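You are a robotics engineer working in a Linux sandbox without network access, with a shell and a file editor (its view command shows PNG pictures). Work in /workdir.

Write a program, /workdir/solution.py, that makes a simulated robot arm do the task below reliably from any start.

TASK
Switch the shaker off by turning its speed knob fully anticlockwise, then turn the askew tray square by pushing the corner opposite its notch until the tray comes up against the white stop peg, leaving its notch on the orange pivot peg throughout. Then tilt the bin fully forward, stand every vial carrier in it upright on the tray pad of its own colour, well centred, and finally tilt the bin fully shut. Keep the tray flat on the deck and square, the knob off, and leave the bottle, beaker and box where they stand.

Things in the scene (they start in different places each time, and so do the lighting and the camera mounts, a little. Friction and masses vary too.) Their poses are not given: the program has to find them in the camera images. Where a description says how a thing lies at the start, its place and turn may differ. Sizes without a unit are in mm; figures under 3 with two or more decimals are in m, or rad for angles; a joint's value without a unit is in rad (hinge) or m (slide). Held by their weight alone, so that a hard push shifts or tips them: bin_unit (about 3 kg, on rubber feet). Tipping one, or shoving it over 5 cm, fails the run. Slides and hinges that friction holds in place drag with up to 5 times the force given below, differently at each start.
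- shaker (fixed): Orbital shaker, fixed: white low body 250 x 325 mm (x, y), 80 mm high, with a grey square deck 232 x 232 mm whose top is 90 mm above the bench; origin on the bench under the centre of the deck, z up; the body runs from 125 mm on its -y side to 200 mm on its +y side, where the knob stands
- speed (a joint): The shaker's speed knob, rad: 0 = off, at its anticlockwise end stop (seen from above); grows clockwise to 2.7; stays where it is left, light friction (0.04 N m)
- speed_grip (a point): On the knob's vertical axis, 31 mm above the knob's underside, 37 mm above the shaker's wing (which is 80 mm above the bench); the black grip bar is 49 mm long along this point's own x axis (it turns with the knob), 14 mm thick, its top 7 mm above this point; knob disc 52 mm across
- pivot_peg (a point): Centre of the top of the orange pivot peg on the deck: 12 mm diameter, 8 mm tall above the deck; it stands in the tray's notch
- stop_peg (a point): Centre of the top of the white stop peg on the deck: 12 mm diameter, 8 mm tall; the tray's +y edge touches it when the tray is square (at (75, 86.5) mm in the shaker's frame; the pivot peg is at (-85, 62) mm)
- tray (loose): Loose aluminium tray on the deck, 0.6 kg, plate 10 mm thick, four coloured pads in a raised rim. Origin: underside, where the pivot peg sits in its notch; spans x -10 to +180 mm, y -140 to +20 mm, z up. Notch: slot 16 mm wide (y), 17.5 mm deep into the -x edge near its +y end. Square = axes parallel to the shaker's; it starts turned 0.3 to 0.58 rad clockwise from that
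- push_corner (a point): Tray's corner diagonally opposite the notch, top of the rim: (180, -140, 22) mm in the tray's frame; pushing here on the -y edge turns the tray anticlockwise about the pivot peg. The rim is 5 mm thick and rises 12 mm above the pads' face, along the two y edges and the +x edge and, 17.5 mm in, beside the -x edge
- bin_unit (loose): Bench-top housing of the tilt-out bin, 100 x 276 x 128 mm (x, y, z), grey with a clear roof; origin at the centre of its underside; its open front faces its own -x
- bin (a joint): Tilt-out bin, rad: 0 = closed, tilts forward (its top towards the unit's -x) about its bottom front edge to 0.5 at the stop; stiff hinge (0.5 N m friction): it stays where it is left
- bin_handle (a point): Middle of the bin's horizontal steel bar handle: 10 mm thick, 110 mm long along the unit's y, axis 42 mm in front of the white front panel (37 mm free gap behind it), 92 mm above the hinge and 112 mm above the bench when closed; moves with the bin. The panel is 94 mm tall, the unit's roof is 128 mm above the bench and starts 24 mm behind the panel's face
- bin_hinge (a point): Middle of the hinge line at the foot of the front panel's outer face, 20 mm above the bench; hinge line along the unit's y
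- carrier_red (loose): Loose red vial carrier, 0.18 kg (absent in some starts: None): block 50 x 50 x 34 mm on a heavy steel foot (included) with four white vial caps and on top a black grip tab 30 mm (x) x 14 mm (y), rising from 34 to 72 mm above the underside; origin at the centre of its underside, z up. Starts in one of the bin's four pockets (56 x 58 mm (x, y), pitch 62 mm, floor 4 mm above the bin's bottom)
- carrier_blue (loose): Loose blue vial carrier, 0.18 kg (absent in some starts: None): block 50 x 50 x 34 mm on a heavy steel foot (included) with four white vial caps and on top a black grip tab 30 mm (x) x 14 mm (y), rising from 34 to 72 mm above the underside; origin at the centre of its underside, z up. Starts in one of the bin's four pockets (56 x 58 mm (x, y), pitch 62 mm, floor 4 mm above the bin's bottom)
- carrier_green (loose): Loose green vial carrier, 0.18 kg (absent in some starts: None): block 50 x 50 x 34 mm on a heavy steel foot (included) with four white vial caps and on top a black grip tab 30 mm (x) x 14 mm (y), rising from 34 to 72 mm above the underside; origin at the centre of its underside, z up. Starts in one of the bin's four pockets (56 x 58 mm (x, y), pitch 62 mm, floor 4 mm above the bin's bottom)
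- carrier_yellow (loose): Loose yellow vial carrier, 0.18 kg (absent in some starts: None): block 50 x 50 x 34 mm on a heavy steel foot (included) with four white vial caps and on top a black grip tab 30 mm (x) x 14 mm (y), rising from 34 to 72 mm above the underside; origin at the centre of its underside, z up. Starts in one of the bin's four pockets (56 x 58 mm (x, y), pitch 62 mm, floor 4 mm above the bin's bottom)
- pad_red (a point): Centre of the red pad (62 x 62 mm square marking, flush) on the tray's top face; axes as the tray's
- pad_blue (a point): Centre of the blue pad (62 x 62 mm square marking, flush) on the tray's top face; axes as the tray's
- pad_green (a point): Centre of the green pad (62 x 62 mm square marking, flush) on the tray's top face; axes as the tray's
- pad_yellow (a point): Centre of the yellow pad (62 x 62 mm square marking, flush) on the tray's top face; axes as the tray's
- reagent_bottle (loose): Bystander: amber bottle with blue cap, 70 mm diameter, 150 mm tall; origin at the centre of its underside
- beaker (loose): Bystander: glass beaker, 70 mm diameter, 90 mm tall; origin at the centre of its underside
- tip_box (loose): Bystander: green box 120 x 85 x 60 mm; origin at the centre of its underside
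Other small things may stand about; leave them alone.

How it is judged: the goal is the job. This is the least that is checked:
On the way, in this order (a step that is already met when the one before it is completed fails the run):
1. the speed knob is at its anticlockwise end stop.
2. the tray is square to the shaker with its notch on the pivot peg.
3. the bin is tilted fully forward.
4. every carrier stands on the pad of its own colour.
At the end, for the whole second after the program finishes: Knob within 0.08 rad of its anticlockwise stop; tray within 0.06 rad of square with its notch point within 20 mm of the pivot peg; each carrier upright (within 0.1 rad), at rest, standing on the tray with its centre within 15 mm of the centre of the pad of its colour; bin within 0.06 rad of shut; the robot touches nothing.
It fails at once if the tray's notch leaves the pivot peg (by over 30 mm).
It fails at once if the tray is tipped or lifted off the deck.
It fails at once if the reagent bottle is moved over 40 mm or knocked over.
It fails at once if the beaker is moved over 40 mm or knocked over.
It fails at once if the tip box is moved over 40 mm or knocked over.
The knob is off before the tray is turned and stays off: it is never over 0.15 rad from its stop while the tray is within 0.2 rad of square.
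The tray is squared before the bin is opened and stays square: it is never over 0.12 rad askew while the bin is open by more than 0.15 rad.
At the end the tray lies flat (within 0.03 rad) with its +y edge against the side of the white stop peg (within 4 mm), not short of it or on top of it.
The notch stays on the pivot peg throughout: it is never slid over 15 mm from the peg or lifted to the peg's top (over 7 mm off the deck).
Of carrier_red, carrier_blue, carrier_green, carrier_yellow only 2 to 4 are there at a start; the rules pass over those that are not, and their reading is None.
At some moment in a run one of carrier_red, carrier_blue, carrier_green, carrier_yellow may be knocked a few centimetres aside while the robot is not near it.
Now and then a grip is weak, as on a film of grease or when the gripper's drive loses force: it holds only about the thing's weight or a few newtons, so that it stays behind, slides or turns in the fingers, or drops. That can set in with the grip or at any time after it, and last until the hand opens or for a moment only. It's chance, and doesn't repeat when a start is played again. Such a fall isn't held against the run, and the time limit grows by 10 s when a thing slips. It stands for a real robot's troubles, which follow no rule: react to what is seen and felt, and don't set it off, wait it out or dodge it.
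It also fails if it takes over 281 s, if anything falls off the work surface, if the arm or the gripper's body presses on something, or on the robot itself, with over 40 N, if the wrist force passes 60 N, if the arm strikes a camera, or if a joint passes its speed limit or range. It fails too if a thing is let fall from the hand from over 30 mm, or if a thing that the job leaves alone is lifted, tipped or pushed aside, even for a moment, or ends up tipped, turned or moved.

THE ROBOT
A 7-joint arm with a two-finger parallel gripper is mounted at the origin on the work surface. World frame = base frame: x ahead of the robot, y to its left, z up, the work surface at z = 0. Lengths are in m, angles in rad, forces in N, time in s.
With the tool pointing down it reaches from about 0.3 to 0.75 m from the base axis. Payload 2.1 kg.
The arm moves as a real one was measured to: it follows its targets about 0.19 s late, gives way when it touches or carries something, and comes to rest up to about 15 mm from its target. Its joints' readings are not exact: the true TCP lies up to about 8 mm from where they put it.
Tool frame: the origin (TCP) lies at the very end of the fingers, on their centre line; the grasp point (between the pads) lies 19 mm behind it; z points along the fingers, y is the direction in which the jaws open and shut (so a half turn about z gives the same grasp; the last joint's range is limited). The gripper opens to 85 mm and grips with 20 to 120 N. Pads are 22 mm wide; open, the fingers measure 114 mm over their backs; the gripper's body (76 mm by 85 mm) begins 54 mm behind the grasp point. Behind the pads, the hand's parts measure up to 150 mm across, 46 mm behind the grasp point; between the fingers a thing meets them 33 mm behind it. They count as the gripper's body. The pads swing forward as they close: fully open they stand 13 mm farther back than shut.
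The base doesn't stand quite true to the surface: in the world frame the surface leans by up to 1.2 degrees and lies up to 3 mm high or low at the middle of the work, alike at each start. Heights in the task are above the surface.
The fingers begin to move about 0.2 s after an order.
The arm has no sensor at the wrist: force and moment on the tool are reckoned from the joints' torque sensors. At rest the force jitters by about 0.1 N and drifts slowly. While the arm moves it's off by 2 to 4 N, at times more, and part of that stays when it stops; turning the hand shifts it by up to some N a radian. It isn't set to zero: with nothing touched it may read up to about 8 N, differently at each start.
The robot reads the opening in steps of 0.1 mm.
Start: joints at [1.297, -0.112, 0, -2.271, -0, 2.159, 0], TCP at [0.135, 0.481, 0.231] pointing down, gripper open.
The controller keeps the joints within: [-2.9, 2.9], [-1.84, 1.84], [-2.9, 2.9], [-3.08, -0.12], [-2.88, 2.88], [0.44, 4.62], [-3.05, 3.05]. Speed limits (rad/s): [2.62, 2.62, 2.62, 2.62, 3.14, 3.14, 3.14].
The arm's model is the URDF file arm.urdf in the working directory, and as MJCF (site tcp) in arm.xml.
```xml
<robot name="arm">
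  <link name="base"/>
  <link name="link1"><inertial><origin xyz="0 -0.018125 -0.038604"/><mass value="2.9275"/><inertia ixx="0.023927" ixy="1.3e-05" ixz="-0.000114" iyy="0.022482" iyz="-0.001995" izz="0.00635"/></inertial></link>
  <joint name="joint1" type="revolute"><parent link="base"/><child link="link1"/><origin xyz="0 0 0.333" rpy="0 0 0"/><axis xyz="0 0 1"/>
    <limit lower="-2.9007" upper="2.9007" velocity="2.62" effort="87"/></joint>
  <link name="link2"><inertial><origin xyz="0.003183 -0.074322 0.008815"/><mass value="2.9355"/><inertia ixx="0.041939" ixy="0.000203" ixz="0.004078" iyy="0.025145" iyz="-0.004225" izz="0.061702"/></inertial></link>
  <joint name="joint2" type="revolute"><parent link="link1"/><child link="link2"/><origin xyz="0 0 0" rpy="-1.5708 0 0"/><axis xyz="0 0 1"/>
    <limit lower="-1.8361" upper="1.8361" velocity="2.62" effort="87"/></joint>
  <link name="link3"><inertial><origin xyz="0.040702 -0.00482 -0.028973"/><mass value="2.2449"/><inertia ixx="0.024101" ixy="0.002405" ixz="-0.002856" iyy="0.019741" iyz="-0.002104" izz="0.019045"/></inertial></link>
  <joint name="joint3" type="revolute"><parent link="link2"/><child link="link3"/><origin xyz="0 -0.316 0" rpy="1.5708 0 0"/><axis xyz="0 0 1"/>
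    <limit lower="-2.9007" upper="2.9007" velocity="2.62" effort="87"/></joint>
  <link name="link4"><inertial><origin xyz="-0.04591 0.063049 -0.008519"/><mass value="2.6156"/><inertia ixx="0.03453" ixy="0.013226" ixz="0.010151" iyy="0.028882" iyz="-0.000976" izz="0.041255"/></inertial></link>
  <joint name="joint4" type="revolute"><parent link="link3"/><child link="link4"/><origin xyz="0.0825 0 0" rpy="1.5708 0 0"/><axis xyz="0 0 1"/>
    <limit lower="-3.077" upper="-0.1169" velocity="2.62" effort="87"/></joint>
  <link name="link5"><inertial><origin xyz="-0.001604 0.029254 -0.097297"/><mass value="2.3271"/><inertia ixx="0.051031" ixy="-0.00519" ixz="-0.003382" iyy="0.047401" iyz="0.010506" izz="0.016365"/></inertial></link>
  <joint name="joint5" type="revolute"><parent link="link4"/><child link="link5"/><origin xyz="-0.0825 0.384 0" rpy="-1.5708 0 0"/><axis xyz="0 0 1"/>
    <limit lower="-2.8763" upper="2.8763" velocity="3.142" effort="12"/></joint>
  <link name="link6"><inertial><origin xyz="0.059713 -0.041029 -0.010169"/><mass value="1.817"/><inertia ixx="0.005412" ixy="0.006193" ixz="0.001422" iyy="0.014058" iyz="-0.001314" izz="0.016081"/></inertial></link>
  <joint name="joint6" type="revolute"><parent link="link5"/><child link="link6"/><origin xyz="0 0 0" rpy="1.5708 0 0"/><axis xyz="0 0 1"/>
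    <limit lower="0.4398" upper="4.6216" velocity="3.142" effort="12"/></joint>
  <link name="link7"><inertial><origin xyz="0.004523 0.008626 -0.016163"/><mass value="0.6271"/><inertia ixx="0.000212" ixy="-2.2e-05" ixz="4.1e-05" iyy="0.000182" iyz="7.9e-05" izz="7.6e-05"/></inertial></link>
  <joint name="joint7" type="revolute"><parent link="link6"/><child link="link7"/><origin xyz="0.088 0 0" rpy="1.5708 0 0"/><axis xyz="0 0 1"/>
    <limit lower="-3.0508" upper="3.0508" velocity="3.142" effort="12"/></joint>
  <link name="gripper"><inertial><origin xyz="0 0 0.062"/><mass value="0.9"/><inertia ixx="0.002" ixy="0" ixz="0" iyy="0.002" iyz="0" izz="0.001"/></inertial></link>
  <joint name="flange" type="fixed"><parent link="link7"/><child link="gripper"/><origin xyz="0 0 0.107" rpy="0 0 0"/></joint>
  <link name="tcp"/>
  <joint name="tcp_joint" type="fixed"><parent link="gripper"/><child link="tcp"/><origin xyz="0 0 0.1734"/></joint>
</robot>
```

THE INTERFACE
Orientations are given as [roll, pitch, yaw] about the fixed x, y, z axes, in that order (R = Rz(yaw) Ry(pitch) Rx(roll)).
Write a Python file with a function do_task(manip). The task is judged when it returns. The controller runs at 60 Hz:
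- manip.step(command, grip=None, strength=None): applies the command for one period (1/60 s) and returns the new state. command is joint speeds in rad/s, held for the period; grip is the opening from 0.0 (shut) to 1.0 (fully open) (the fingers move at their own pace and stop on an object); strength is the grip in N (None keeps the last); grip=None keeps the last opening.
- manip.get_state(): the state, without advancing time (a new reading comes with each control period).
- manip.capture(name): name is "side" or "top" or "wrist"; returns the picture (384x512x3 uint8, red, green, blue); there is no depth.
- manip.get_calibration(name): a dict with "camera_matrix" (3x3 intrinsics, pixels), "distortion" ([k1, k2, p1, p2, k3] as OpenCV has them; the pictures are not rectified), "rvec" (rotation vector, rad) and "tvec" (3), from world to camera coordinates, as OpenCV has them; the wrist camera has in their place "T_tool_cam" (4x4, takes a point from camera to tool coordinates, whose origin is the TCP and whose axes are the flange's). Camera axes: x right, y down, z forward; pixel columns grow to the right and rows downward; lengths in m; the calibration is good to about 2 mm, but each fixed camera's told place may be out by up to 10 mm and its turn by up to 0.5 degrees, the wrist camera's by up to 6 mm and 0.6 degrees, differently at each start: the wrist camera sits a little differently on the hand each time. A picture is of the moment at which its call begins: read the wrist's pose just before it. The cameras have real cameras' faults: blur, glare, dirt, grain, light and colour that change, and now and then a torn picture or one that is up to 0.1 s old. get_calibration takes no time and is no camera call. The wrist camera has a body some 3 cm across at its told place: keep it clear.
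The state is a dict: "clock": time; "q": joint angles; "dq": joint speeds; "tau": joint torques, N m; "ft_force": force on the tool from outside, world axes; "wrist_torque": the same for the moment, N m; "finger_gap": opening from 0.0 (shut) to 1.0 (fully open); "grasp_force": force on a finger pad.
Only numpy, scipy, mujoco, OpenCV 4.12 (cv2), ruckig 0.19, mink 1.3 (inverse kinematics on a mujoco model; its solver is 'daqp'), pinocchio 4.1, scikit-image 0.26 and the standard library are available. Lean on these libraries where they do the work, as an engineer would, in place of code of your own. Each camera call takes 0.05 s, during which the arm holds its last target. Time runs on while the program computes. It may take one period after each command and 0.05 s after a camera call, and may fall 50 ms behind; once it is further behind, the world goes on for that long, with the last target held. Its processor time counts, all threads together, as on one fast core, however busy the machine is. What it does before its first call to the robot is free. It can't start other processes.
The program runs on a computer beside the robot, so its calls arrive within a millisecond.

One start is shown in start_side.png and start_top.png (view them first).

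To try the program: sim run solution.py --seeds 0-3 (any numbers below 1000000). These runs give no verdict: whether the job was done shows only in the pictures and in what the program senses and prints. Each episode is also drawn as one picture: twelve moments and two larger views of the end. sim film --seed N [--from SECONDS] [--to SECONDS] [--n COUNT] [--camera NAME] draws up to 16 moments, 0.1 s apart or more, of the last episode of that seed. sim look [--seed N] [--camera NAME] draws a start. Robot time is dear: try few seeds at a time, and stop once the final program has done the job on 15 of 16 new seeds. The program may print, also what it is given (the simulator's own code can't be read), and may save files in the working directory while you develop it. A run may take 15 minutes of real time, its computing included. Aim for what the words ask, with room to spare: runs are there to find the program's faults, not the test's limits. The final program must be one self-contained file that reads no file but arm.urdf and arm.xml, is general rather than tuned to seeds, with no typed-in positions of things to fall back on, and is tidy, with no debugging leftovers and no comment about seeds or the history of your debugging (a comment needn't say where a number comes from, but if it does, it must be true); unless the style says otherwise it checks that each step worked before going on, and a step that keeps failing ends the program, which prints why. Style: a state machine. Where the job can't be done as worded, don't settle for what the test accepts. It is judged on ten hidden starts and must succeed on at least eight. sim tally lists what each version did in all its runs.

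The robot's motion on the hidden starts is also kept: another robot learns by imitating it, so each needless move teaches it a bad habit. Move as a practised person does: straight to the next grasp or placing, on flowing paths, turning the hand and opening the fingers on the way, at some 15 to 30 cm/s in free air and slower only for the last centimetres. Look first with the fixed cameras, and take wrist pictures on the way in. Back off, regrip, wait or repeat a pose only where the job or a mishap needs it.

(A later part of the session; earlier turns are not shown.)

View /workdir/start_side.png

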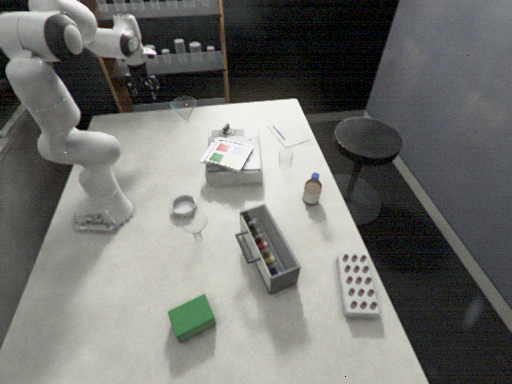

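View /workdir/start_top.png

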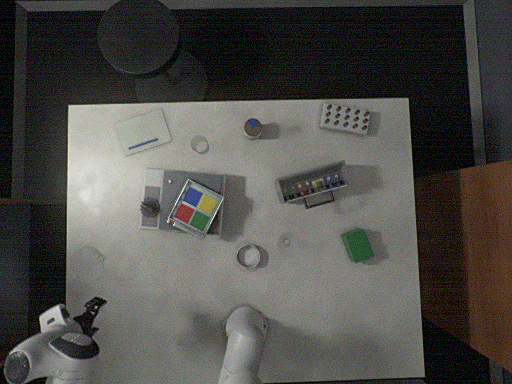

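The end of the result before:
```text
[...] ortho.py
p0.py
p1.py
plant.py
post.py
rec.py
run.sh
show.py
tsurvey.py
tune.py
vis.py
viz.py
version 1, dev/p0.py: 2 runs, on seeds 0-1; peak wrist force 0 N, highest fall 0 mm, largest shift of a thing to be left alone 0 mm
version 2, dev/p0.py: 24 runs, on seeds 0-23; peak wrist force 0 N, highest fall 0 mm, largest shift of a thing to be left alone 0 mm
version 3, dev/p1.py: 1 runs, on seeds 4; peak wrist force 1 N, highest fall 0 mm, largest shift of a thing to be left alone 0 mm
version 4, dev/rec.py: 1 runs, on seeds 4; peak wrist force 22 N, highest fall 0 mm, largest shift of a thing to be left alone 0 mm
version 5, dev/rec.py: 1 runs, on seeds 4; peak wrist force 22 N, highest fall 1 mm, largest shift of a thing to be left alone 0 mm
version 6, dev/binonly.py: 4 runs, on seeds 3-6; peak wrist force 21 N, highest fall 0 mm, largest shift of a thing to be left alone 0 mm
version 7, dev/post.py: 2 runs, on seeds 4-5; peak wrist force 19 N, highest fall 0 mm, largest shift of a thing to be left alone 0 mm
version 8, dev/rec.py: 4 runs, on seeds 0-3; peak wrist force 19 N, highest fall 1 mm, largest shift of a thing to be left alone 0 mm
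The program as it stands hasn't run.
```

```bash
cd /workdir && sed -n 694,736p solution.py; cat > /tmp/a.py <<'E'
import sys; sys.path.insert(0,'/workdir/dev')
from show import *
for s in (0,1,2,3):
    d=load(s)
    print(s,[ (f[0],f[1],f[2],round(f[3],2)) for f in d['fits'][:7]])
d=load(1)
print(d['job']['shaker'],d['job']['tray'])
grid([shown(d,i,k=1.6) for i in (0,1,2,8)],2)
E
python /tmp/a.py
```

View /tmp/a.png

```text

    def reach_knob(self):
        arm = self.arm
        arm.opening = 50
        self.approach(self.knob_hand(self.speed), 100, 35)
        knob, _, tray, speed = self.sight(self.measure_shaker, "the shaker")
        shaker = knob @ np.linalg.inv(KNOB)
        # What the wrist camera finds here also tells how far the top camera is out.
        correction = frame((shaker - self.shaker)[:3, 3])
        self.top.mount, self.hinge = correction @ self.top.mount, correction @ self.hinge
        self.shaker, self.tray = shaker, tray
        if speed is None:
            return self.retry(self.reach_knob, "the knob's pointer cannot be seen")
        self.speed = speed
        arm.go(self.knob_hand(speed) @ at(z=25), 0.2)
        arm.run(0.35)
        arm.go(self.knob_hand(speed), 0.08)
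        arm.run(0.1)
        return self.turn_knob

    def turn_knob(self):
        arm = self.arm
        if 10 < arm.grasp(40) < 19:
            arm.follow(self.knob_hand, self.speed, 0.12, 0.15, 0.26)
            arm.run(0.3)
            arm.follow(self.knob_hand, 0.12, -0.2, 0.15, 0.04)
            turning = arm.torque[2]
            arm.run(until=lambda: turning - arm.torque[2] > 0.4)
            print('knob', yaw_of(np.linalg.inv(self.knob_hand(0)) @ arm.hand), arm.gap)
            arm.relax()
        arm.release(50)
        arm.go(arm.goal @ at(z=60), 0.2)
        arm.run(0.3)
        for _ in range(3):
            speed = self.measure_speed(self.glance(), self.shaker @ KNOB)
            print('speed', speed)
            if speed is not None and speed < 0.05:
                return self.push_tray
            arm.wait(0.15)
        self.speed = self.speed if speed is None else speed
        return self.retry(self.reach_knob, "the knob is not off")

    # -------------------------------------------------------------- tray
0 [(0, 'run', array([0.003, 0.002, 0.   ]), np.float64(0.82)), (1, 'fit_flat', array([-0.   , -0.   ,  0.   ,  0.012,  0.   ,  0.   ]), np.float64(1.0)), (1, 'fit_flat', array([ 0.001, -0.001,  0.   ,  0.02 ,  0.   ,  0.   ]), np.float64(1.0)), (1, 'fit_flat', array([-0.   ,  0.   ,  0.   , -0.008,  0.   ,  0.   ]), np.float64(0.92)), (2, 'sight', array([ 0.003, -0.003,  0.009,  0.022, -0.005,  0.004, -0.   ,  0.   ,  0.004]), np.float64(0.65)), (2, 'measure_shaker', array([ 0.021, -0.001,  0.   ]), np.float64(1.0)), (3, 'sight', array([ 0.003, -0.003,  0.009,  0.022, -0.004,  0.004, -0.001,  0.   ,  0.002]), np.float64(0.61))]
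1 [(0, 'run', array([ 0.002, -0.004, -0.   ]), np.float64(1.0)), (1, 'fit_flat', array([0.   , 0.001, 0.   , 0.008, 0.   , 0.   ]), np.float64(1.0)), (1, 'fit_flat', array([-0.   , -0.001,  0.   ,  0.001,  0.   ,  0.   ]), np.float64(0.99)), (1, 'fit_flat', array([-0.001,  0.001,  0.   , -0.014,  0.   ,  0.   ]), np.float64(0.97)), (2, 'sight', array([ 0.014, -0.006, -0.001,  0.013, -0.003, -0.003, -0.001,  0.   , -0.002]), np.float64(0.26)), (2, 'measure_shaker', array([ 0.034, -0.   ,  0.   ]), np.float64(0.28)), (3, 'sight', array([ 0.015, -0.011,  0.004,  0.007, -0.002, -0.002, -0.002,  0.   , -0.003]), np.float64(0.36))]
2 [(0, 'run', array([ 0.004,  0.001, -0.001]), np.float64(0.86)), (1, 'fit_flat', array([ 0.003,  0.004,  0.   , -0.047,  0.   ,  0.   ]), np.float64(1.0)), (1, 'fit_flat', array([ 0.   , -0.   ,  0.   ,  0.006,  0.   ,  0.   ]), np.float64(1.0)), (1, 'fit_flat', array([ 0.   ,  0.002,  0.   , -0.006,  0.   ,  0.   ]), np.float64(0.93)), (2, 'sight', array([-0.   , -0.007,  0.009,  0.015, -0.003,  0.005, -0.001,  0.001,  0.004]), np.float64(0.78)), (2, 'measure_shaker', array([-0.015, -0.   ,  0.   ]), np.float64(1.0)), (3, 'sight', array([-0.   , -0.007,  0.009,  0.015, -0.005,  0.005, -0.001,  0.001,  0.004]), np.float64(0.78))]
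3 [(0, 'run', array([-0.001,  0.   ,  0.001]), np.float64(0.88)), (1, 'fit_flat', array([-0.002, -0.   ,  0.   ,  0.027,  0.   ,  0.   ]), np.float64(1.0)), (1, 'fit_flat', array([-0.   ,  0.001,  0.   ,  0.039,  0.   ,  0.   ]), np.float64(1.0)), (1, 'fit_flat', array([ 0.   ,  0.001,  0.   , -0.002,  0.   ,  0.   ]), np.float64(0.98)), (2, 'sight', array([ 0.007,  0.004,  0.009,  0.02 , -0.005,  0.006, -0.001,  0.   ,  0.001]), np.float64(0.79)), (2, 'measure_shaker', array([ 0.002, -0.   ,  0.   ]), np.float64(1.0)), (3, 'sight', array([ 0.007,  0.004,  0.008,  0.024, -0.004,  0.005, -0.001,  0.   , -0.002]), np.float64(0.82))]
[[ 0.992 -0.127  0.     0.504]
 [ 0.127  0.992  0.     0.268]
 [ 0.     0.     1.     0.   ]
 [ 0.     0.     0.     1.   ]] [[ 0.945  0.327  0.     0.412]
 [-0.327  0.945  0.     0.317]
 [ 0.     0.     1.     0.09 ]
 [ 0.     0.     0.     1.   ]]
```

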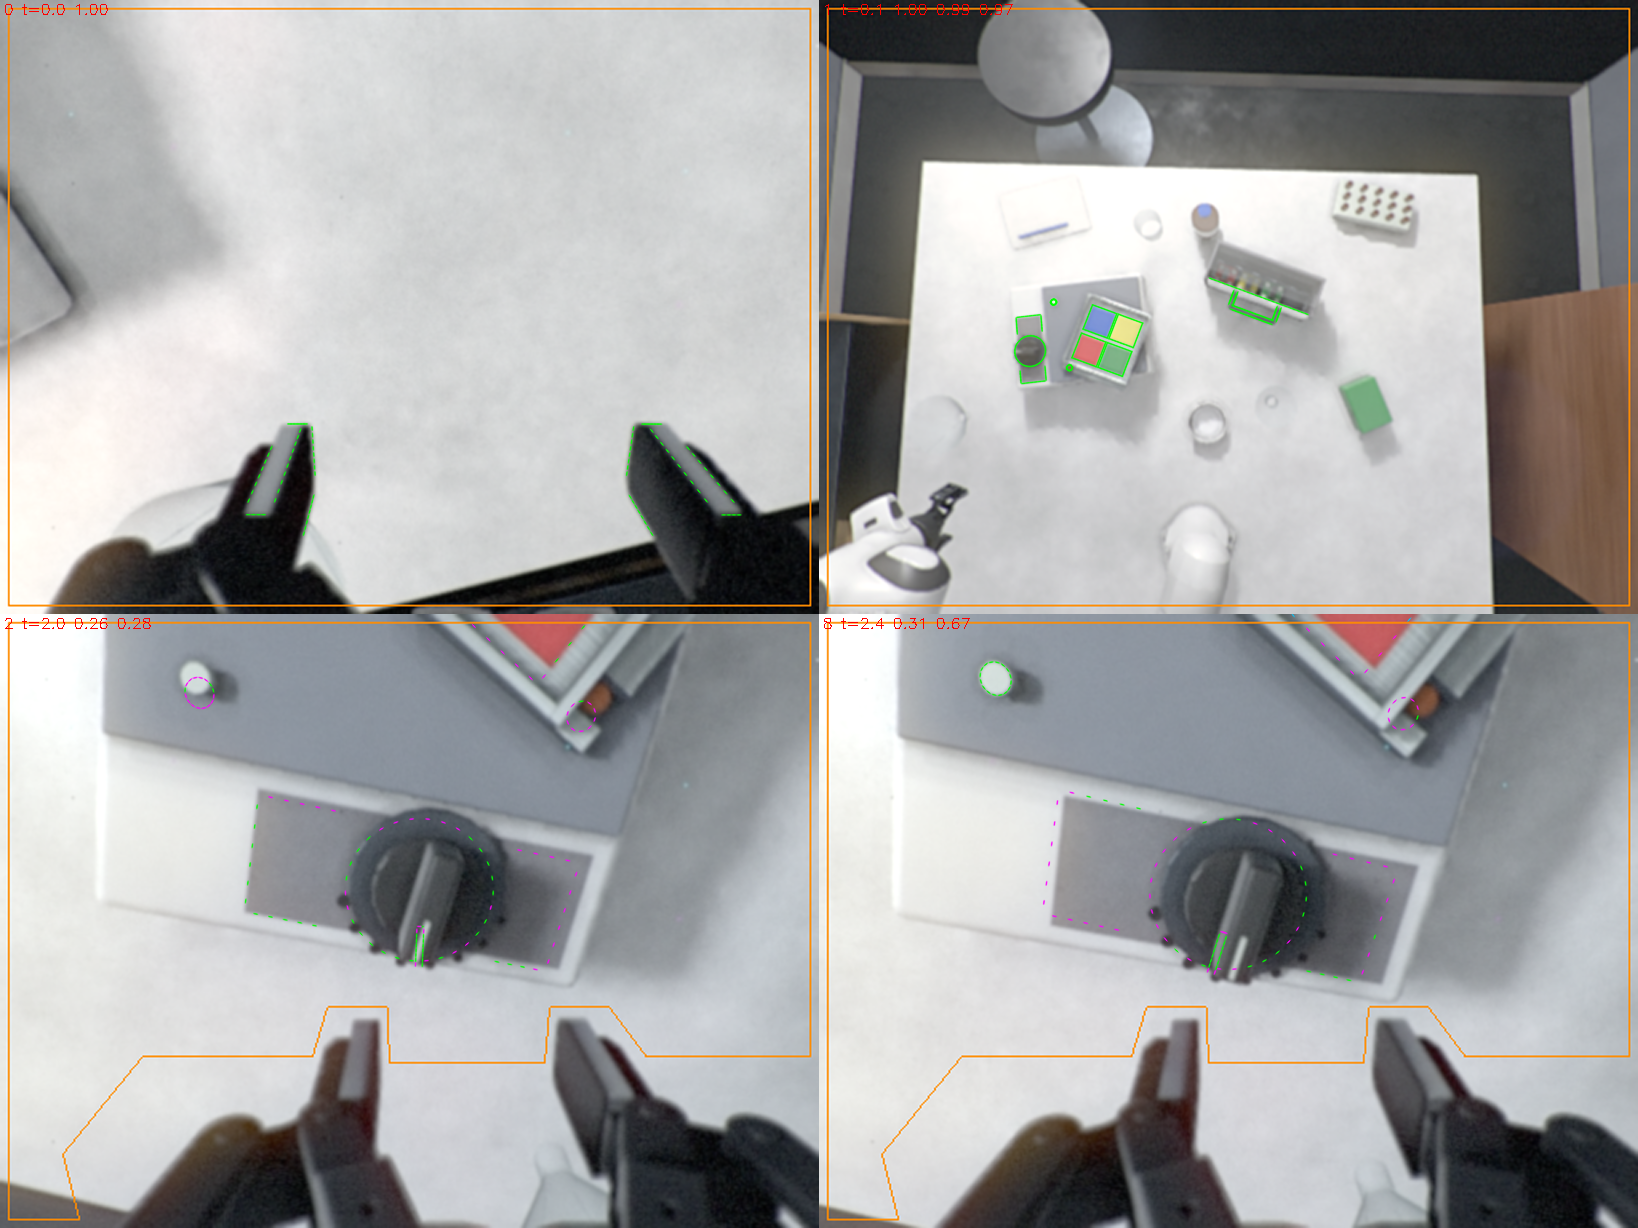

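```bash
cd /workdir && cat > /tmp/a.py <<'E'
import sys; sys.path.insert(0,'/workdir/dev')
from show import *
o=[]
for s in (0,2,3):
    d=load(s)
    I=sorted({f[0] for f in d['fits'] if len(f[2])==6 and f[1] in('<lambda>','measure') and len(f[4])>70 and len(f[4])!=84})
    print(s,[(f[0],f[1],len(f[4])) for f in d['fits'] if d['pics'][f[0]].name=='wrist'][8:30])
    B=[f[0] for f in d['fits'] if len(f[4]) in (len(BIN),len(BIN)+len(PANEL_FACE))and d['pics'][f[0]].name=='wrist']
    print(B)
    o+=[shown(d,i,k=1) for i in (B[0],B[2],B[-3],B[-1])]
grid(o,4)
E
python /tmp/a.py
```

View /tmp/a.png

```text
0 [(8, 'measure', 84), (8, 'measure', 72), (9, 'measure', 84), (9, 'measure', 72), (11, 'measure', 72), (11, 'measure_pad', 128), (12, 'measure', 72), (12, 'measure_pad', 128), (13, 'place', 72), (13, 'measure_pad', 128), (14, 'measure', 84), (14, 'measure', 72), (15, 'measure', 84), (15, 'measure', 72), (17, 'measure', 72), (17, 'measure_pad', 128), (18, 'measure', 72), (18, 'measure_pad', 128), (19, 'place', 72), (19, 'measure_pad', 128), (20, '<lambda>', 84), (21, '<lambda>', 84)]
[6, 7, 8, 9, 14, 15, 20, 21, 22, 23, 24]
2 [(8, '<lambda>', 84), (9, 'measure', 84), (9, 'measure', 72), (10, 'measure', 84), (10, 'measure', 72), (12, 'measure', 72), (12, 'measure_pad', 128), (13, 'measure', 72), (13, 'measure_pad', 128), (14, 'place', 72), (14, 'measure_pad', 128), (15, 'measure', 84), (15, 'measure', 72), (16, 'measure', 84), (16, 'measure', 72), (18, 'measure', 72), (18, 'measure_pad', 128), (19, 'measure', 72), (19, 'measure_pad', 128), (20, 'place', 72), (20, 'measure_pad', 128), (21, 'measure', 84)]
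[6, 7, 8, 9, 10, 15, 16, 21, 22, 27, 28, 29, 30, 31]
3 [(8, 'measure', 84), (8, 'measure', 72), (9, 'measure', 84), (9, 'measure', 72), (11, 'measure', 72), (11, 'measure_pad', 128), (12, 'measure', 72), (12, 'measure_pad', 128), (13, 'place', 72), (13, 'measure_pad', 128), (14, 'measure', 84), (14, 'measure', 72), (15, 'measure', 84), (15, 'measure', 72), (17, 'measure', 72), (17, 'measure_pad', 128), (18, 'measure', 72), (18, 'measure_pad', 128), (19, 'place', 72), (19, 'measure_pad', 128), (20, 'measure', 84), (20, 'measure', 72)]
[6, 7, 8, 9, 14, 15, 20, 21, 26, 27, 28, 29]
```

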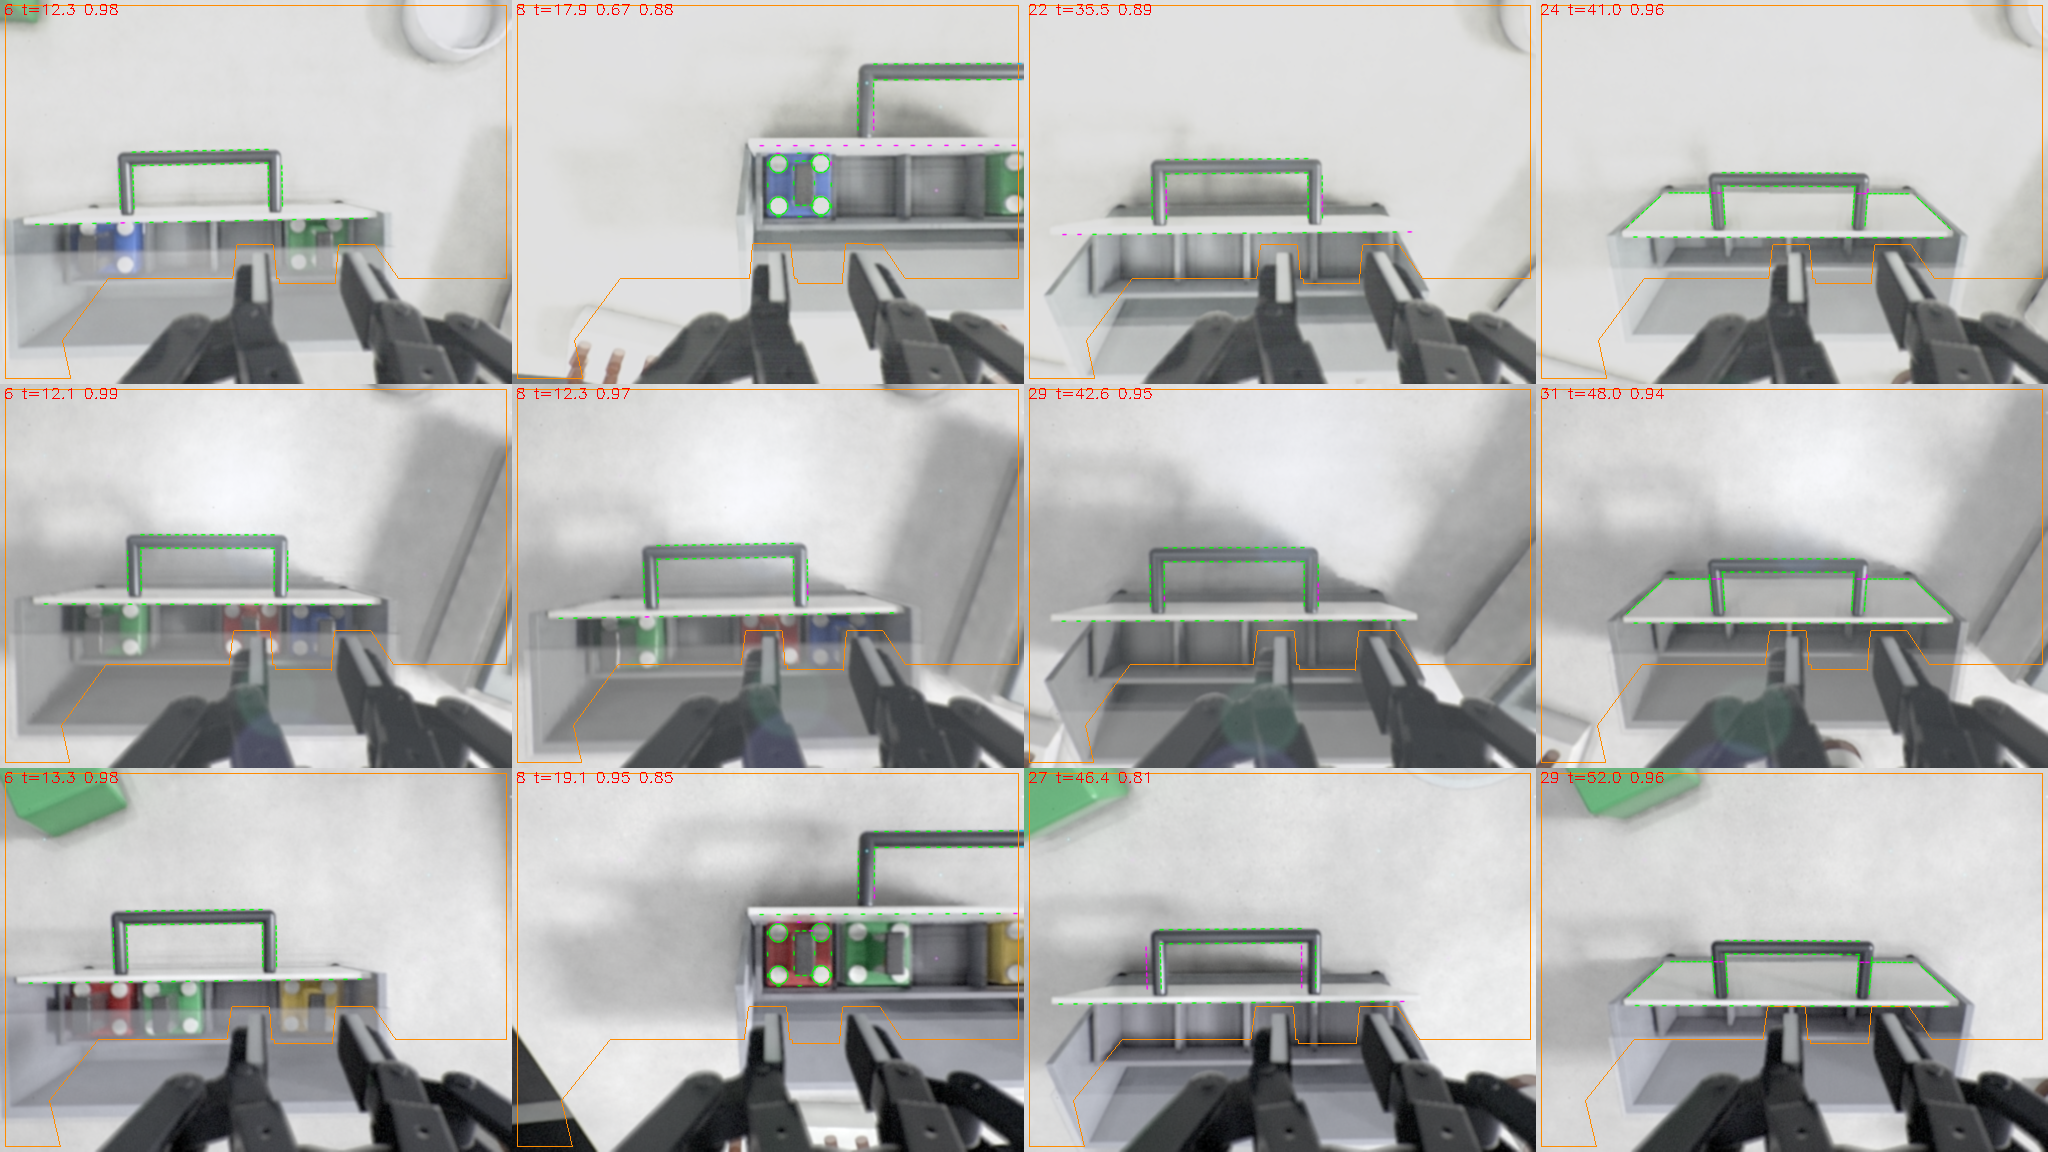

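```bash
cd /workdir && cp solution.py dev/sol_v1.py && cat > /tmp/e.py <<'E'
import sys; sys.path.insert(0,'/workdir/dev')
from ed import *
rep('''    """A step that cannot be completed; the text says why."""
''','''    """A step that cannot be completed; the text says why."""


class Slip(Exception):
    """The fingers have closed on nothing where they held a carrier."""
''')
rep('''        self.push = np.zeros(3)     # force to exert on top of following the plan
''','''        self.push = np.zeros(3)     # force to exert on top of following the plan
        self.carrying = False
''')
rep('''        self.torque += 0.25 * (self.state["wrist_torque"] - self.torque)
''','''        self.torque += 0.25 * (self.state["wrist_torque"] - self.torque)
        if self.carrying and self.gap < 7:
            self.carrying = self.yielding = False
            raise Slip
''')
rep('''        self.opening = opening
        self.wait(1.0''','''        self.opening, self.carrying = opening, False
        self.wait(1.0''')
rep('''def fit(pic, model, spread, search=0, reaches=(6, 3, 2)):''','''def fit(pic, model, spread, search=0, reaches=(6, 3, 2), zooms=(1,)):''')
rep('''    `search` is how many pixels the outline may have to be shifted first. Returns p and the share
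    of the visible outline that found its edge.
''','''    `search` is how many pixels the outline may have to be shifted first, at each of the sizes in
    `zooms`. Returns p and the share of the visible outline that found its edge.
''')
between('''        k = np.arange(-search, search + 1, 2.5)''','''    for reach in reaches:''','''        near = pic.sees(uv)
        centre = uv[near].mean(0) if near.any() else 0
        k = np.arange(-search, search + 1, 3, np.float32)
        shifts = np.stack(np.meshgrid(k, k), -1).reshape(-1, 1, 2)
        nearness = 1 - 0.1 * (shifts ** 2).sum((1, 2)) / search ** 2
        near |= ((uv > -search) & (uv < np.add((512, 384), search))).all(1)
        tries = np.vstack([centre + zoom * (uv[near] - centre) + shifts for zoom in zooms])
        best = tries[(match(pic, tries, normal[near], outline[near, 6:9], 2.5) * np.tile(nearness, len(zooms))).argmax()]
        uv[near] = best
        z, _ = solve(z, uv, normal, pic.sees(uv) * near * 1.0, np.inf)
''')
rep('''0.002, 0.002, 0.03], search=30)''','''0.002, 0.002, 0.03],
                         search=36, zooms=(0.96, 1, 1.04, 1.08))''')
rep('''[0.015, 0.015, 0.008, 0.03,''','''[0.015, 0.015, 0.012, 0.03,''')
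rep('''BIN = np.vstack([rod((-42, -52, 92), (-42, 52, 92), 5, DARK, 16),
                 mirrored(rod((-36, 55, 92), (-4, 55, 92), 5, DARK, 7), line((5, 0, 94), (5, 126, 94), LIGHT, 12))])
''','''BAR = np.vstack([rod((-42, -52, 92), (-42, 52, 92), 5, DARK, 16), mirrored(rod((-36, 55, 92), (-4, 55, 92), 5, DARK, 7))])
BIN = np.vstack([BAR, mirrored(line((5, 0, 94), (5, 126, 94), LIGHT, 12))])
''')
between('''def search_carrier(''','''def fit_frame(''','')
between('''def search_tray(''','''def search_tray(''','''def search_carrier(pic, colour, around, reach):
    """Find a carrier standing on the plane of frame `around`, within `reach` mm of its origin.

    Its four white caps on the coloured block give the place, its tab the turn. Returns (frame, quality).
    """
    cell, n = 2, reach // 2 + 16
    plan = pic.plan(around @ at(-cell * n, -cell * n, 36), (2 * n + 1, 2 * n + 1), cell / 1000)
    tint = hues(plan)[..., list(PAD).index(colour)].clip(0, 0.5)
    u, v = np.meshgrid(*[np.arange(-16, 17) * cell] * 2)
    found = []
    for yaw in np.arange(-0.75, 0.8, 0.2):
        x, y = abs(u * np.cos(yaw) + v * np.sin(yaw)), abs(v * np.cos(yaw) - u * np.sin(yaw))
        caps = np.hypot(x - 16.5, y - 16.5) < 6
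        between = (abs(np.maximum(x, y) - 18) < 6) & (np.minimum(x, y) < 8)
        score = cv2.filter2D(tint, -1, between / between.sum() - caps / caps.sum())[16:-16, 16:-16]
        i, j = cv2.minMaxLoc(score)[3]
        found += [around @ at(cell * (i + 16 - n), cell * (j + 16 - n), 0, yaw + turn) for turn in (0, np.pi / 2)]
    carrier = best_of(pic, lambda T: moved(T, CARRIER[colour]), found, 1.5)
    return carrier @ frame(yaw=wrap(yaw_of(carrier), np.pi) - yaw_of(carrier))


''')
rep('''its tab the turn. Returns (frame, quality).''','''its tab the turn.''')

between('''    def run(self):
        state = self.survey''','''    def retry(''','''    def run(self):
        state = self.survey
        while state:
            try:
                state = state()
            except Slip:
                state = self.slipped

''')
between('''    def sight(''','''    def approach(''','''    def sight(self, measure):
        """Measure in wrist pictures, without stopping, until two agree; None if they never do.

        measure(picture) returns (frame, quality, ...). Agreement weeds out torn and stale pictures.
        """
        results = []
        for _ in range(8):
            result = measure(self.glance())
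            self.arm.wait(0.06)
            if result[1] < 0.4:
                continue
            if any(np.linalg.norm((result[0] - other[0])[:3, 3]) < 0.002 for other in results):
                return result
            results.append(result)
        return None

''')
rep('''    # -------------------------------------------------------------- survey
''','''    def close_in(self, hand):
        """Bring the open fingers down their axis to `hand`; False if they run into something."""
        arm, rest = self.arm, self.arm.force.copy()
        def bumped():
            return (arm.force - rest) @ hand[:3, 2] > 12
        arm.go(hand @ at(z=25), 0.15)
        if not arm.run(0.3, bumped):
            arm.go(hand, 0.08)
            if not arm.run(0.1, bumped):
                return True
        arm.relax()
        return False

    def withdraw(self, opening, height):
        """Let go, and start to back off `height` mm along the fingers."""
        self.arm.release(opening)
        self.arm.go(self.arm.goal @ at(z=height), 0.2)
        self.arm.run(0.33)

    # -------------------------------------------------------------- survey
''')
rep('''        knob, _, tray, speed = self.sight(self.measure_shaker, "the shaker")
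''','''        seen = self.sight(self.measure_shaker)
        if not seen:
            return self.retry(self.reach_knob, "the wrist camera cannot make out the shaker")
        knob, _, tray, speed = seen
''')
between('''        arm.go(self.knob_hand(speed) @ at(z=25), 0.2)''','''    def turn_knob''','''        if not self.close_in(self.knob_hand(speed)):
            return self.retry(self.reach_knob, "the fingers ran into the knob")
        return self.turn_knob

''')
between('''            arm.run(0.3)
            arm.follow(self.knob_hand, 0.12, -0.2''','''        for _ in range(3):
            speed''','''            if not arm.run(0.3, until=lambda: arm.gap > 19):
                arm.follow(self.knob_hand, 0.12, -0.2, 0.15, 0.04)
                turning = arm.torque[2]
                arm.run(until=lambda: turning - arm.torque[2] > 0.4)
            print('knob', yaw_of(np.linalg.inv(self.knob_hand(0)) @ arm.hand), arm.gap)
            arm.relax()
        self.withdraw(50, 60)
''')
rep('''        self.standing = {}      # the carriers that are out of the bin: colour -> frame
''','''        self.standing = {}      # the carriers that are out of the bin: colour -> frame
        self.lost = {}          # the carriers that have to be looked for: colour -> where last seen
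''')
between('''        from_front = (np''','''        hinge, bin_frame = frames(p)''','''        # Which of the panel's edges show depends on the side from which the camera sees it.
        x = (np.linalg.inv(tilted(self.hinge, angle)) @ pic.pose)[0, 3]
        outline = np.vstack([BIN, PANEL_FACE]) if x < -0.08 else BIN if x < 0.005 else BAR
        spread = [play / 1000, play / 1000, play / 2000, 0.04, 0.008, 0.1 if len(angles) > 1 else 0.003]
        p, quality = fit(pic, lambda p: moved(frames(p)[1], outline), spread, search=30)
        print('   binfit', x, angle + p[5], p[:3] * 1000, quality)
''')
between('''    def tilt_bin(''','''def do_task(''','''    def reach_post(self):
        """Come in over the handle's post and measure the bin; False if it cannot be made out."""
        self.arm.opening = 34
        self.approach(self.post_hand(self.bin_angle), 110, 35)
        angles, play = (ANY_ANGLE, 3) if self.bin_touched else ([0.0], 12)
        seen = self.sight(lambda pic: self.measure_bin(pic, angles, play))
        if seen:
            _, _, self.hinge, self.bin_angle = seen
        return bool(seen)

    def tilt_bin(self, stop, load):
        """Turn the bin to an end stop; True if it got there.

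        The hinge is stiff enough for a pull or push on the bar to tip or shove the unit. A firm
        grip along one of the bar's posts lets the wrist turn the bin instead, while `load`
        (N, in the unit's axes) helps it along and keeps the unit on its feet.
        """
        arm = self.arm
        start = angle = self.bin_angle
        self.bin_touched = True
        if self.close_in(self.post_hand(start)) and 3 < arm.grasp(120) < 13:
            def bearing():
                x, _, z = (np.linalg.inv(self.hinge) @ arm.hand @ at(z=14))[:3, 3]
                return np.arctan2(-x, z)
            offset = start - bearing()
            angle = arm.swing(self.post_hand, lambda: bearing() + offset, start, stop, 0.093, 0.04,
                              give=0.0018, load=self.hinge[:3, :3] @ load)
        print('bin', start, angle, arm.gap)
        self.withdraw(34, 75)
        self.bin_angle = np.clip(angle, 0, BIN_OPEN)
        return abs(self.bin_angle - stop) < 0.05

    def open_bin(self):
        if not self.reach_post():
            return self.retry(self.open_bin, "the wrist camera cannot make out the bin")
        if not self.tilt_bin(BIN_OPEN, load=(-3, 0, -2)):
            return self.retry(self.open_bin, "the bin did not come fully forward")
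        return self.choose

    def shut_bin(self):
        if not self.reach_post():
            return self.retry(self.shut_bin, "the wrist camera cannot make out the bin")
        self.watch_tray()
        if self.to_do():
            return self.choose
        if not self.tilt_bin(0.0, load=(4, 0, -11)):
            return self.retry(self.shut_bin, "the bin did not shut")
        return self.check_shut

    def check_shut(self):
        self.arm.go(self.hinge @ at(-30, 20, 200), 0.2)
        self.arm.run(0.15)
        seen = self.sight(lambda pic: self.measure_bin(pic, ANY_ANGLE, 4))
        if not seen:
            return self.retry(self.check_shut, "the wrist camera cannot make out the bin")
        _, _, self.hinge, self.bin_angle = seen
        print('angle', self.bin_angle)
        if self.bin_angle > BIN_SHUT:
            return self.retry(self.shut_bin, "the bin did not shut")
        self.watch_tray()
        return self.choose

    # -------------------------------------------------------------- carriers

    def pad(self, colour):
        return self.tray @ at(*PAD[colour], 10)

    def astray(self, colour):
        return np.linalg.norm((self.pad(colour) - self.standing[colour])[:3, 3]) > 0.007

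    def blocked(self, colour):
        """Whether another carrier stands in the way on this colour's pad."""
        for other, carrier in self.standing.items():
            relative = np.linalg.inv(self.pad(colour)) @ carrier
            if other != colour and (abs(relative[:2, 3]) < 0.029 + 0.025 * abs(relative[:2, :2]).sum(1)).all():
                return True
        return False

    def watch_tray(self):
        """See from the top camera, while the arm is at the bin, whether a carrier has been knocked."""
        pic = self.top.shoot()
        to_top = self.tray_from_top @ np.linalg.inv(self.tray)
        for colour, carrier in list(self.standing.items()):
            expected = to_top @ carrier
            found, quality = fit_flat(pic, expected, CARRIER[colour])
            print('top', colour, (np.linalg.inv(expected) @ found)[:2, 3] * 1000, round(quality, 2))
            if quality > 0.6 and np.linalg.norm((found - expected)[:3, 3]) < 0.005:
                continue
            pic = self.top.shoot()
            found, quality = fit_flat(pic, search_carrier(pic, colour, expected, 70), CARRIER[colour])
            print('  moved', colour, (np.linalg.inv(expected) @ found)[:2, 3] * 1000, yaw_of(np.linalg.inv(carrier) @ found), round(quality, 2))
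            if quality > 0.6:
                self.standing[colour] = np.linalg.inv(to_top) @ found
            else:
                self.lost[colour] = self.standing.pop(colour)[:3, 3]

    def to_do(self):
        """(colour, state) for each carrier that needs work: lost ones, strays, then those in the bin."""
        return ([(colour, self.find) for colour in self.lost]
                + [(colour, self.pick_stray) for colour in sorted(self.standing, key=self.blocked) if self.astray(colour)]
                + [(colour, self.pick_from_bin) for colour in self.in_bin()])

    def choose(self):
        print(self.pockets.max(1).round(2), [c for c, _ in self.to_do()])
        if self.to_do():
            self.colour, state = self.to_do()[0]
            return state
        if self.bin_angle > BIN_SHUT:
            return self.shut_bin
        self.arm.run()
        return None

    def pick_from_bin(self):
        colour = self.colour
        number = self.in_bin()[colour]
        pocket = tilted(self.hinge, BIN_OPEN) @ POCKETS[number]
        grip = TAB @ at(pitch=SLANT)

        def measure(pic):
            _, quality, hinge, angle = self.measure_bin(pic, ANY_ANGLE, 3)
            carrier, seen = fit_frame(pic, tilted(hinge, angle) @ POCKETS[number], CARRIER[colour],
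                                      (3, 4, 1, 0.04, 0.01, 0.01), search=15)
            return carrier, min(quality, seen), angle

        self.arm.opening = 30
        self.approach(pocket @ grip, 105, 35)
        seen = self.sight(measure)
        if not seen:
            if colour in self.in_bin() or colour in self.handled:
                self.lost[colour] = pocket[:3, 3]
            return self.choose
        carrier, quality, self.bin_angle = seen
        print('pick', colour, quality, self.bin_angle, (np.linalg.inv(pocket) @ carrier)[:3, 3] * 1000)
        if self.bin_angle < BIN_OPEN - 0.06 and not self.handled:
            return self.retry(self.open_bin, "the bin did not come fully forward")
        self.source = number
        if not self.take(carrier, grip, 112):
            return self.retry(self.choose, f"the {colour} carrier cannot be gripped")
        self.source, self.pockets[number] = None, 0
        self.watch_tray()
        return self.carry

    def pick_stray(self):
        colour = self.colour
        guess = self.standing[colour]
        others = [carrier for other, carrier in self.standing.items() if other != colour]

        def measure(pic):
            carrier, quality = fit_frame(pic, search_carrier(pic, colour, guess, 24), CARRIER[colour],
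                                         (4, 4, 8, 0.1, 0.1, 0.1), search=6, zooms=(0.94, 1, 1.06))
            return carrier, quality

        self.arm.opening = 30
        self.approach(guess @ TAB, max(100, 235 - 1000 * guess[2, 3] - 49), 35)
        seen = self.sight(measure)
        if not seen:
            self.lost[colour] = self.standing.pop(colour)[:3, 3]
            return self.retry(self.choose, f"the {colour} carrier cannot be made out")
        carrier = self.standing[colour] = seen[0]
        print('stray', colour, seen[1], (np.linalg.inv(self.pad(colour)) @ carrier)[:3, 3] * 1000, yaw_of(carrier), np.arccos(carrier[2, 2]))
        if not self.astray(colour):
            return self.choose
        del self.standing[colour]
        self.source = None
        if not self.take(carrier, TAB, self.clearance(carrier) + 1000 * (self.pad(colour) - carrier)[2, 3]):
            self.standing[colour] = carrier
            return self.retry(self.choose, f"the {colour} carrier cannot be gripped")
        return self.carry

    def take(self, carrier, grip, lift):
        """Grip a carrier by its tab and draw it `lift` mm along its own axis; False if the grip misses."""
        arm = self.arm
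        if not (self.close_in(carrier @ grip) and 10 < arm.grasp(60) < 17):
            self.withdraw(30, 70)
            return False
        self.handled.add(self.colour)
        self.held = np.linalg.inv(arm.hand) @ carrier
        self.held[1, 3] = 0
        arm.carrying = True
        arm.go(frame(lift / 1000 * carrier[:3, 2]) @ arm.goal, 0.18)
        arm.wait(0.3)
        arm.yielding = False
        arm.run(0.3)
        return True

    def slipped(self):
        """The carrier has left the fingers: it is back in its pocket, or has to be looked for."""
        arm, colour = self.arm, self.colour
        arm.opening = 30
        if self.source is None:
            self.lost[colour] = (arm.hand @ self.held)[:3, 3]
        arm.brake()
        return self.retry(self.choose, f"the {colour} carrier slipped from the fingers", limit=5)

    def find(self):
        """Look down with the wrist camera on the place where a carrier was lost."""
        arm, colour = self.arm, self.colour
        x, y, _ = self.lost[colour]
        why = f"the {colour} carrier is not to be found standing"
        view = frame((x, y, 0.24 + 0.03 * self.tries.get(why, 0)), yaw_of(self.tray))
        arm.opening = 30
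        arm.go(view @ at(x=50))
        arm.run()
        pic = self.glance()
        planes = [frame((x, y, z)) for z in np.arange(0, 0.14, 0.025)] + [tilted(self.hinge, self.bin_angle) @ at(32, 0, 4)]
        fits = [fit_frame(pic, search_carrier(pic, colour, plane, 160), CARRIER[colour], (5, 5, 12, 0.1, 0.05, 0.05))
                for plane in planes]
        carrier, quality = max(fits, key=lambda fitted: fitted[1])
        print('find', [round(q, 2) for _, q in fits], carrier[:3, 3] * 1000, np.arccos(carrier[2, 2]))
        if quality < 0.5:
            return self.retry(self.find, why)
        del self.lost[colour]
        for number, pocket in enumerate(POCKETS):
            if np.linalg.norm((tilted(self.hinge, self.bin_angle) @ pocket - carrier)[:3, 3]) < 0.02:
                self.pockets[number] = np.array(list(PAD)) == colour
                return self.choose
        self.standing[colour] = carrier
        return self.choose

    def clearance(self, carrier):
        """How high (mm) over the tray to carry from here: over the other carriers, unless its pad is near."""
        near = np.linalg.norm((self.pad(self.colour) - carrier)[:2, 3]) < 0.045
        return 48 if near and not self.blocked(self.colour) else 88

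    def measure_spot(self, pic, spot, carriers):
        """Fit the tray's pads, which `carriers` partly hide; returns the frame of `spot` on the tray."""
        for carrier in carriers:
            hide_carrier(pic, carrier)
        return fit_frame(pic, self.tray @ spot, moved(np.linalg.inv(spot), PADS), (6, 6, 3, 0.015, 0.003, 0.003), search=24)

    def measure_held(self, pic, hand):
        """The carrier in the fingers, where it may have slid down or turned."""
        outline, spread = CARRIER[self.colour], (4, 1, 4, 0.01, 0.05, 0.01)
        carrier, quality = fit_frame(pic, hand @ self.held, outline, spread, search=9)
        if quality < 0.75:
            slips = [hand @ at(x, 0, 12 - slide, pitch=turn) @ at(z=-12) @ self.held
                     for x in (-6, 0, 6) for slide in (0, 5, 10, 15, 20) for turn in np.arange(-0.6, 0.65, 0.1)]
            slipped = best_of(pic, lambda T: moved(T, outline), slips, 3.0)
            return max((carrier, quality), fit_frame(pic, slipped, outline, spread, search=9), key=lambda fitted: fitted[1])
        return carrier, quality

    def carry(self):
        """Bring the carrier over its pad, or over the shaker's wing to wait if the pad is not free."""
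        arm, colour = self.arm, self.colour
        self.spot = PARKING if self.blocked(colour) else at(*PAD[colour], 10)

        def measure(pic):
            hand = pic.pose @ np.linalg.inv(self.wrist.mount)
            carrier, seen = self.measure_held(pic, hand)
            spot, quality = self.measure_spot(pic, self.spot, [carrier, *self.standing.values()])
            return spot, min(quality, seen), np.linalg.inv(hand) @ carrier

        height = self.clearance(arm.hand @ self.held)
        over = self.tray @ at(*1000 * self.spot[:2, 3], 10 + height) @ np.linalg.inv(self.held)
        arm.go(frame(UP * (over - arm.goal)[2, 3]) @ arm.goal, 0.2)
        arm.go(over)
        arm.run(0.3)
        arm.go(frame(-0.0004 * height * UP) @ over, 0.05)
        arm.wait(0.25)
        seen = self.sight(measure)
        if not seen:
            return self.retry(self.carry, f"the {colour} carrier and its pad cannot be made out")
        spot, quality, held = seen
        print('place', quality, (spot - self.tray @ self.spot)[:3, 3] * 1000, (np.linalg.inv(self.held) @ held)[:3, 3] * 1000, (np.linalg.inv(self.held) @ held)[0, 2], arm.gap)
        self.tray, self.held = spot @ np.linalg.inv(self.spot), held
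        return self.set_down

    def set_down(self):
        arm, colour = self.arm, self.colour
        spot = self.tray @ self.spot
        arm.go(spot @ at(z=8) @ np.linalg.inv(self.held), 0.1)
        rest = arm.force[2]
        if not arm.run(0.15, until=lambda: arm.force[2] - rest > 10):
            arm.go(spot @ at(z=-12) @ np.linalg.inv(self.held), 0.025)
            arm.wait(0.3)
            rest = arm.force[2]
            arm.run(until=lambda: arm.force[2] - rest > 2.5 and arm.velocity[2] > -0.008)
        arm.relax()
        print('down', (np.linalg.inv(spot) @ arm.hand @ self.held)[:3, 3] * 1000)
        if (arm.hand @ self.held - spot)[2, 3] > 0.01:
            return self.retry(self.carry, f"the {colour} carrier met something above its pad")
        arm.release(30)
        arm.go(frame(0.07 * UP) @ arm.goal, 0.2)
        arm.run(0.3)
        pic = self.glance()
        carrier, seen = fit_frame(pic, spot, CARRIER[colour], (6, 6, 1, 0.05, 0.01, 0.01), search=15)
        seen_spot, quality = self.measure_spot(pic, self.spot, [carrier, *self.standing.values()])
        # A poor picture leaves the check to the top camera.
        self.standing[colour] = spot @ np.linalg.inv(seen_spot) @ carrier if min(seen, quality) > 0.6 else spot
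        print('stands', (np.linalg.inv(seen_spot) @ carrier)[:3, 3] * 1000, seen, quality)
        if self.spot is not PARKING and self.astray(colour):
            return self.retry(self.choose, f"the {colour} carrier stands off centre")
        return self.choose


''')
rep('''if colour not in self.standing and strongest[:, k].max() > 0.14}''','''if colour not in self.standing and colour not in self.lost and strongest[:, k].max() > 0.14}''')
rep('''BIN_OPEN = 0.5
''','''BIN_OPEN = 0.5
BIN_SHUT = 0.04             # the most that counts as shut
''')
rep('''
# The bin's frame has''','''PARKING = np.linalg.inv(PIVOT) @ at(85, 158, 80)    # a free spot on the shaker's wing, in the square tray's frame

# The bin's frame has''')
rep('''        self.lost = {} ''','''        self.handled = set()    # the colours that have been in the fingers
        self.lost = {} ''')
rep('''    def relax(self):''','''    def brake(self):
        """Give up the plan, and coast to a stop."""
        before = self.planned(self.now - DT)
        self.halt()
        coast, start, decay = (self.base - before) / DT * 0.12, self.now, 0.12
        self.strokes.append(Coast(coast, start, decay))

    def relax(self):''')
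rep('''        coast, start, decay = (self.base - before) / DT * 0.12, self.now, 0.12
        self.strokes.append(Coast(coast, start, decay))
''','''        self.strokes.append(Coast((self.base - before) / DT, self.now))
''')
rep('''class Arm:''','''class Coast:
    """A stroke that starts at a given velocity and slows evenly to rest."""

    DURATION = 0.35

    def __init__(self, velocity, start):
        self.velocity, self.start, self.end = velocity, start, start + self.DURATION

    def offset(self, t):
        elapsed = np.clip(t - self.start, 0, self.DURATION)
        return self.velocity * elapsed * (1 - elapsed / (2 * self.DURATION))


class Arm:''')
save()
E
python /tmp/e.py && python -c "
import sys; sys.path.insert(0,'dev')
from show import *
d=load(1); J=Job.__new__(Job); J.__dict__.update(d['job'])
for i in range(2,8):
    t=time.process_time(); r=J.measure_shaker(d['pics'][i]); print(time.process_time()-t,r[1],r[3],(r[0]-J.shaker@KNOB)[:3,3])
print(d['mount'])
"
```

```text
0.048532134000000005 0.7058351085555834 1.656231630990517 [ 0.013 -0.011  0.01 ]
0.04030616000000009 0.6990705289501128 1.6513504230293223 [ 0.013 -0.011  0.01 ]
0.03539096400000008 0.7080805359123221 1.6553880439336102 [ 0.013 -0.011  0.01 ]
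0.03642271600000013 0.6859047625345336 1.656903977362171 [ 0.013 -0.011  0.01 ]
0.03228107000000002 0.7026150539177588 1.6538592007983706 [ 0.013 -0.011  0.01 ]
0.03647861599999991 0.7080635622947389 1.655825929187481 [ 0.013 -0.011  0.008]
[[-0.     0.948  0.319 -0.084]
 [ 1.     0.    -0.    -0.016]
 [-0.     0.319 -0.948  0.143]
 [ 0.     0.     0.     1.   ]]
```

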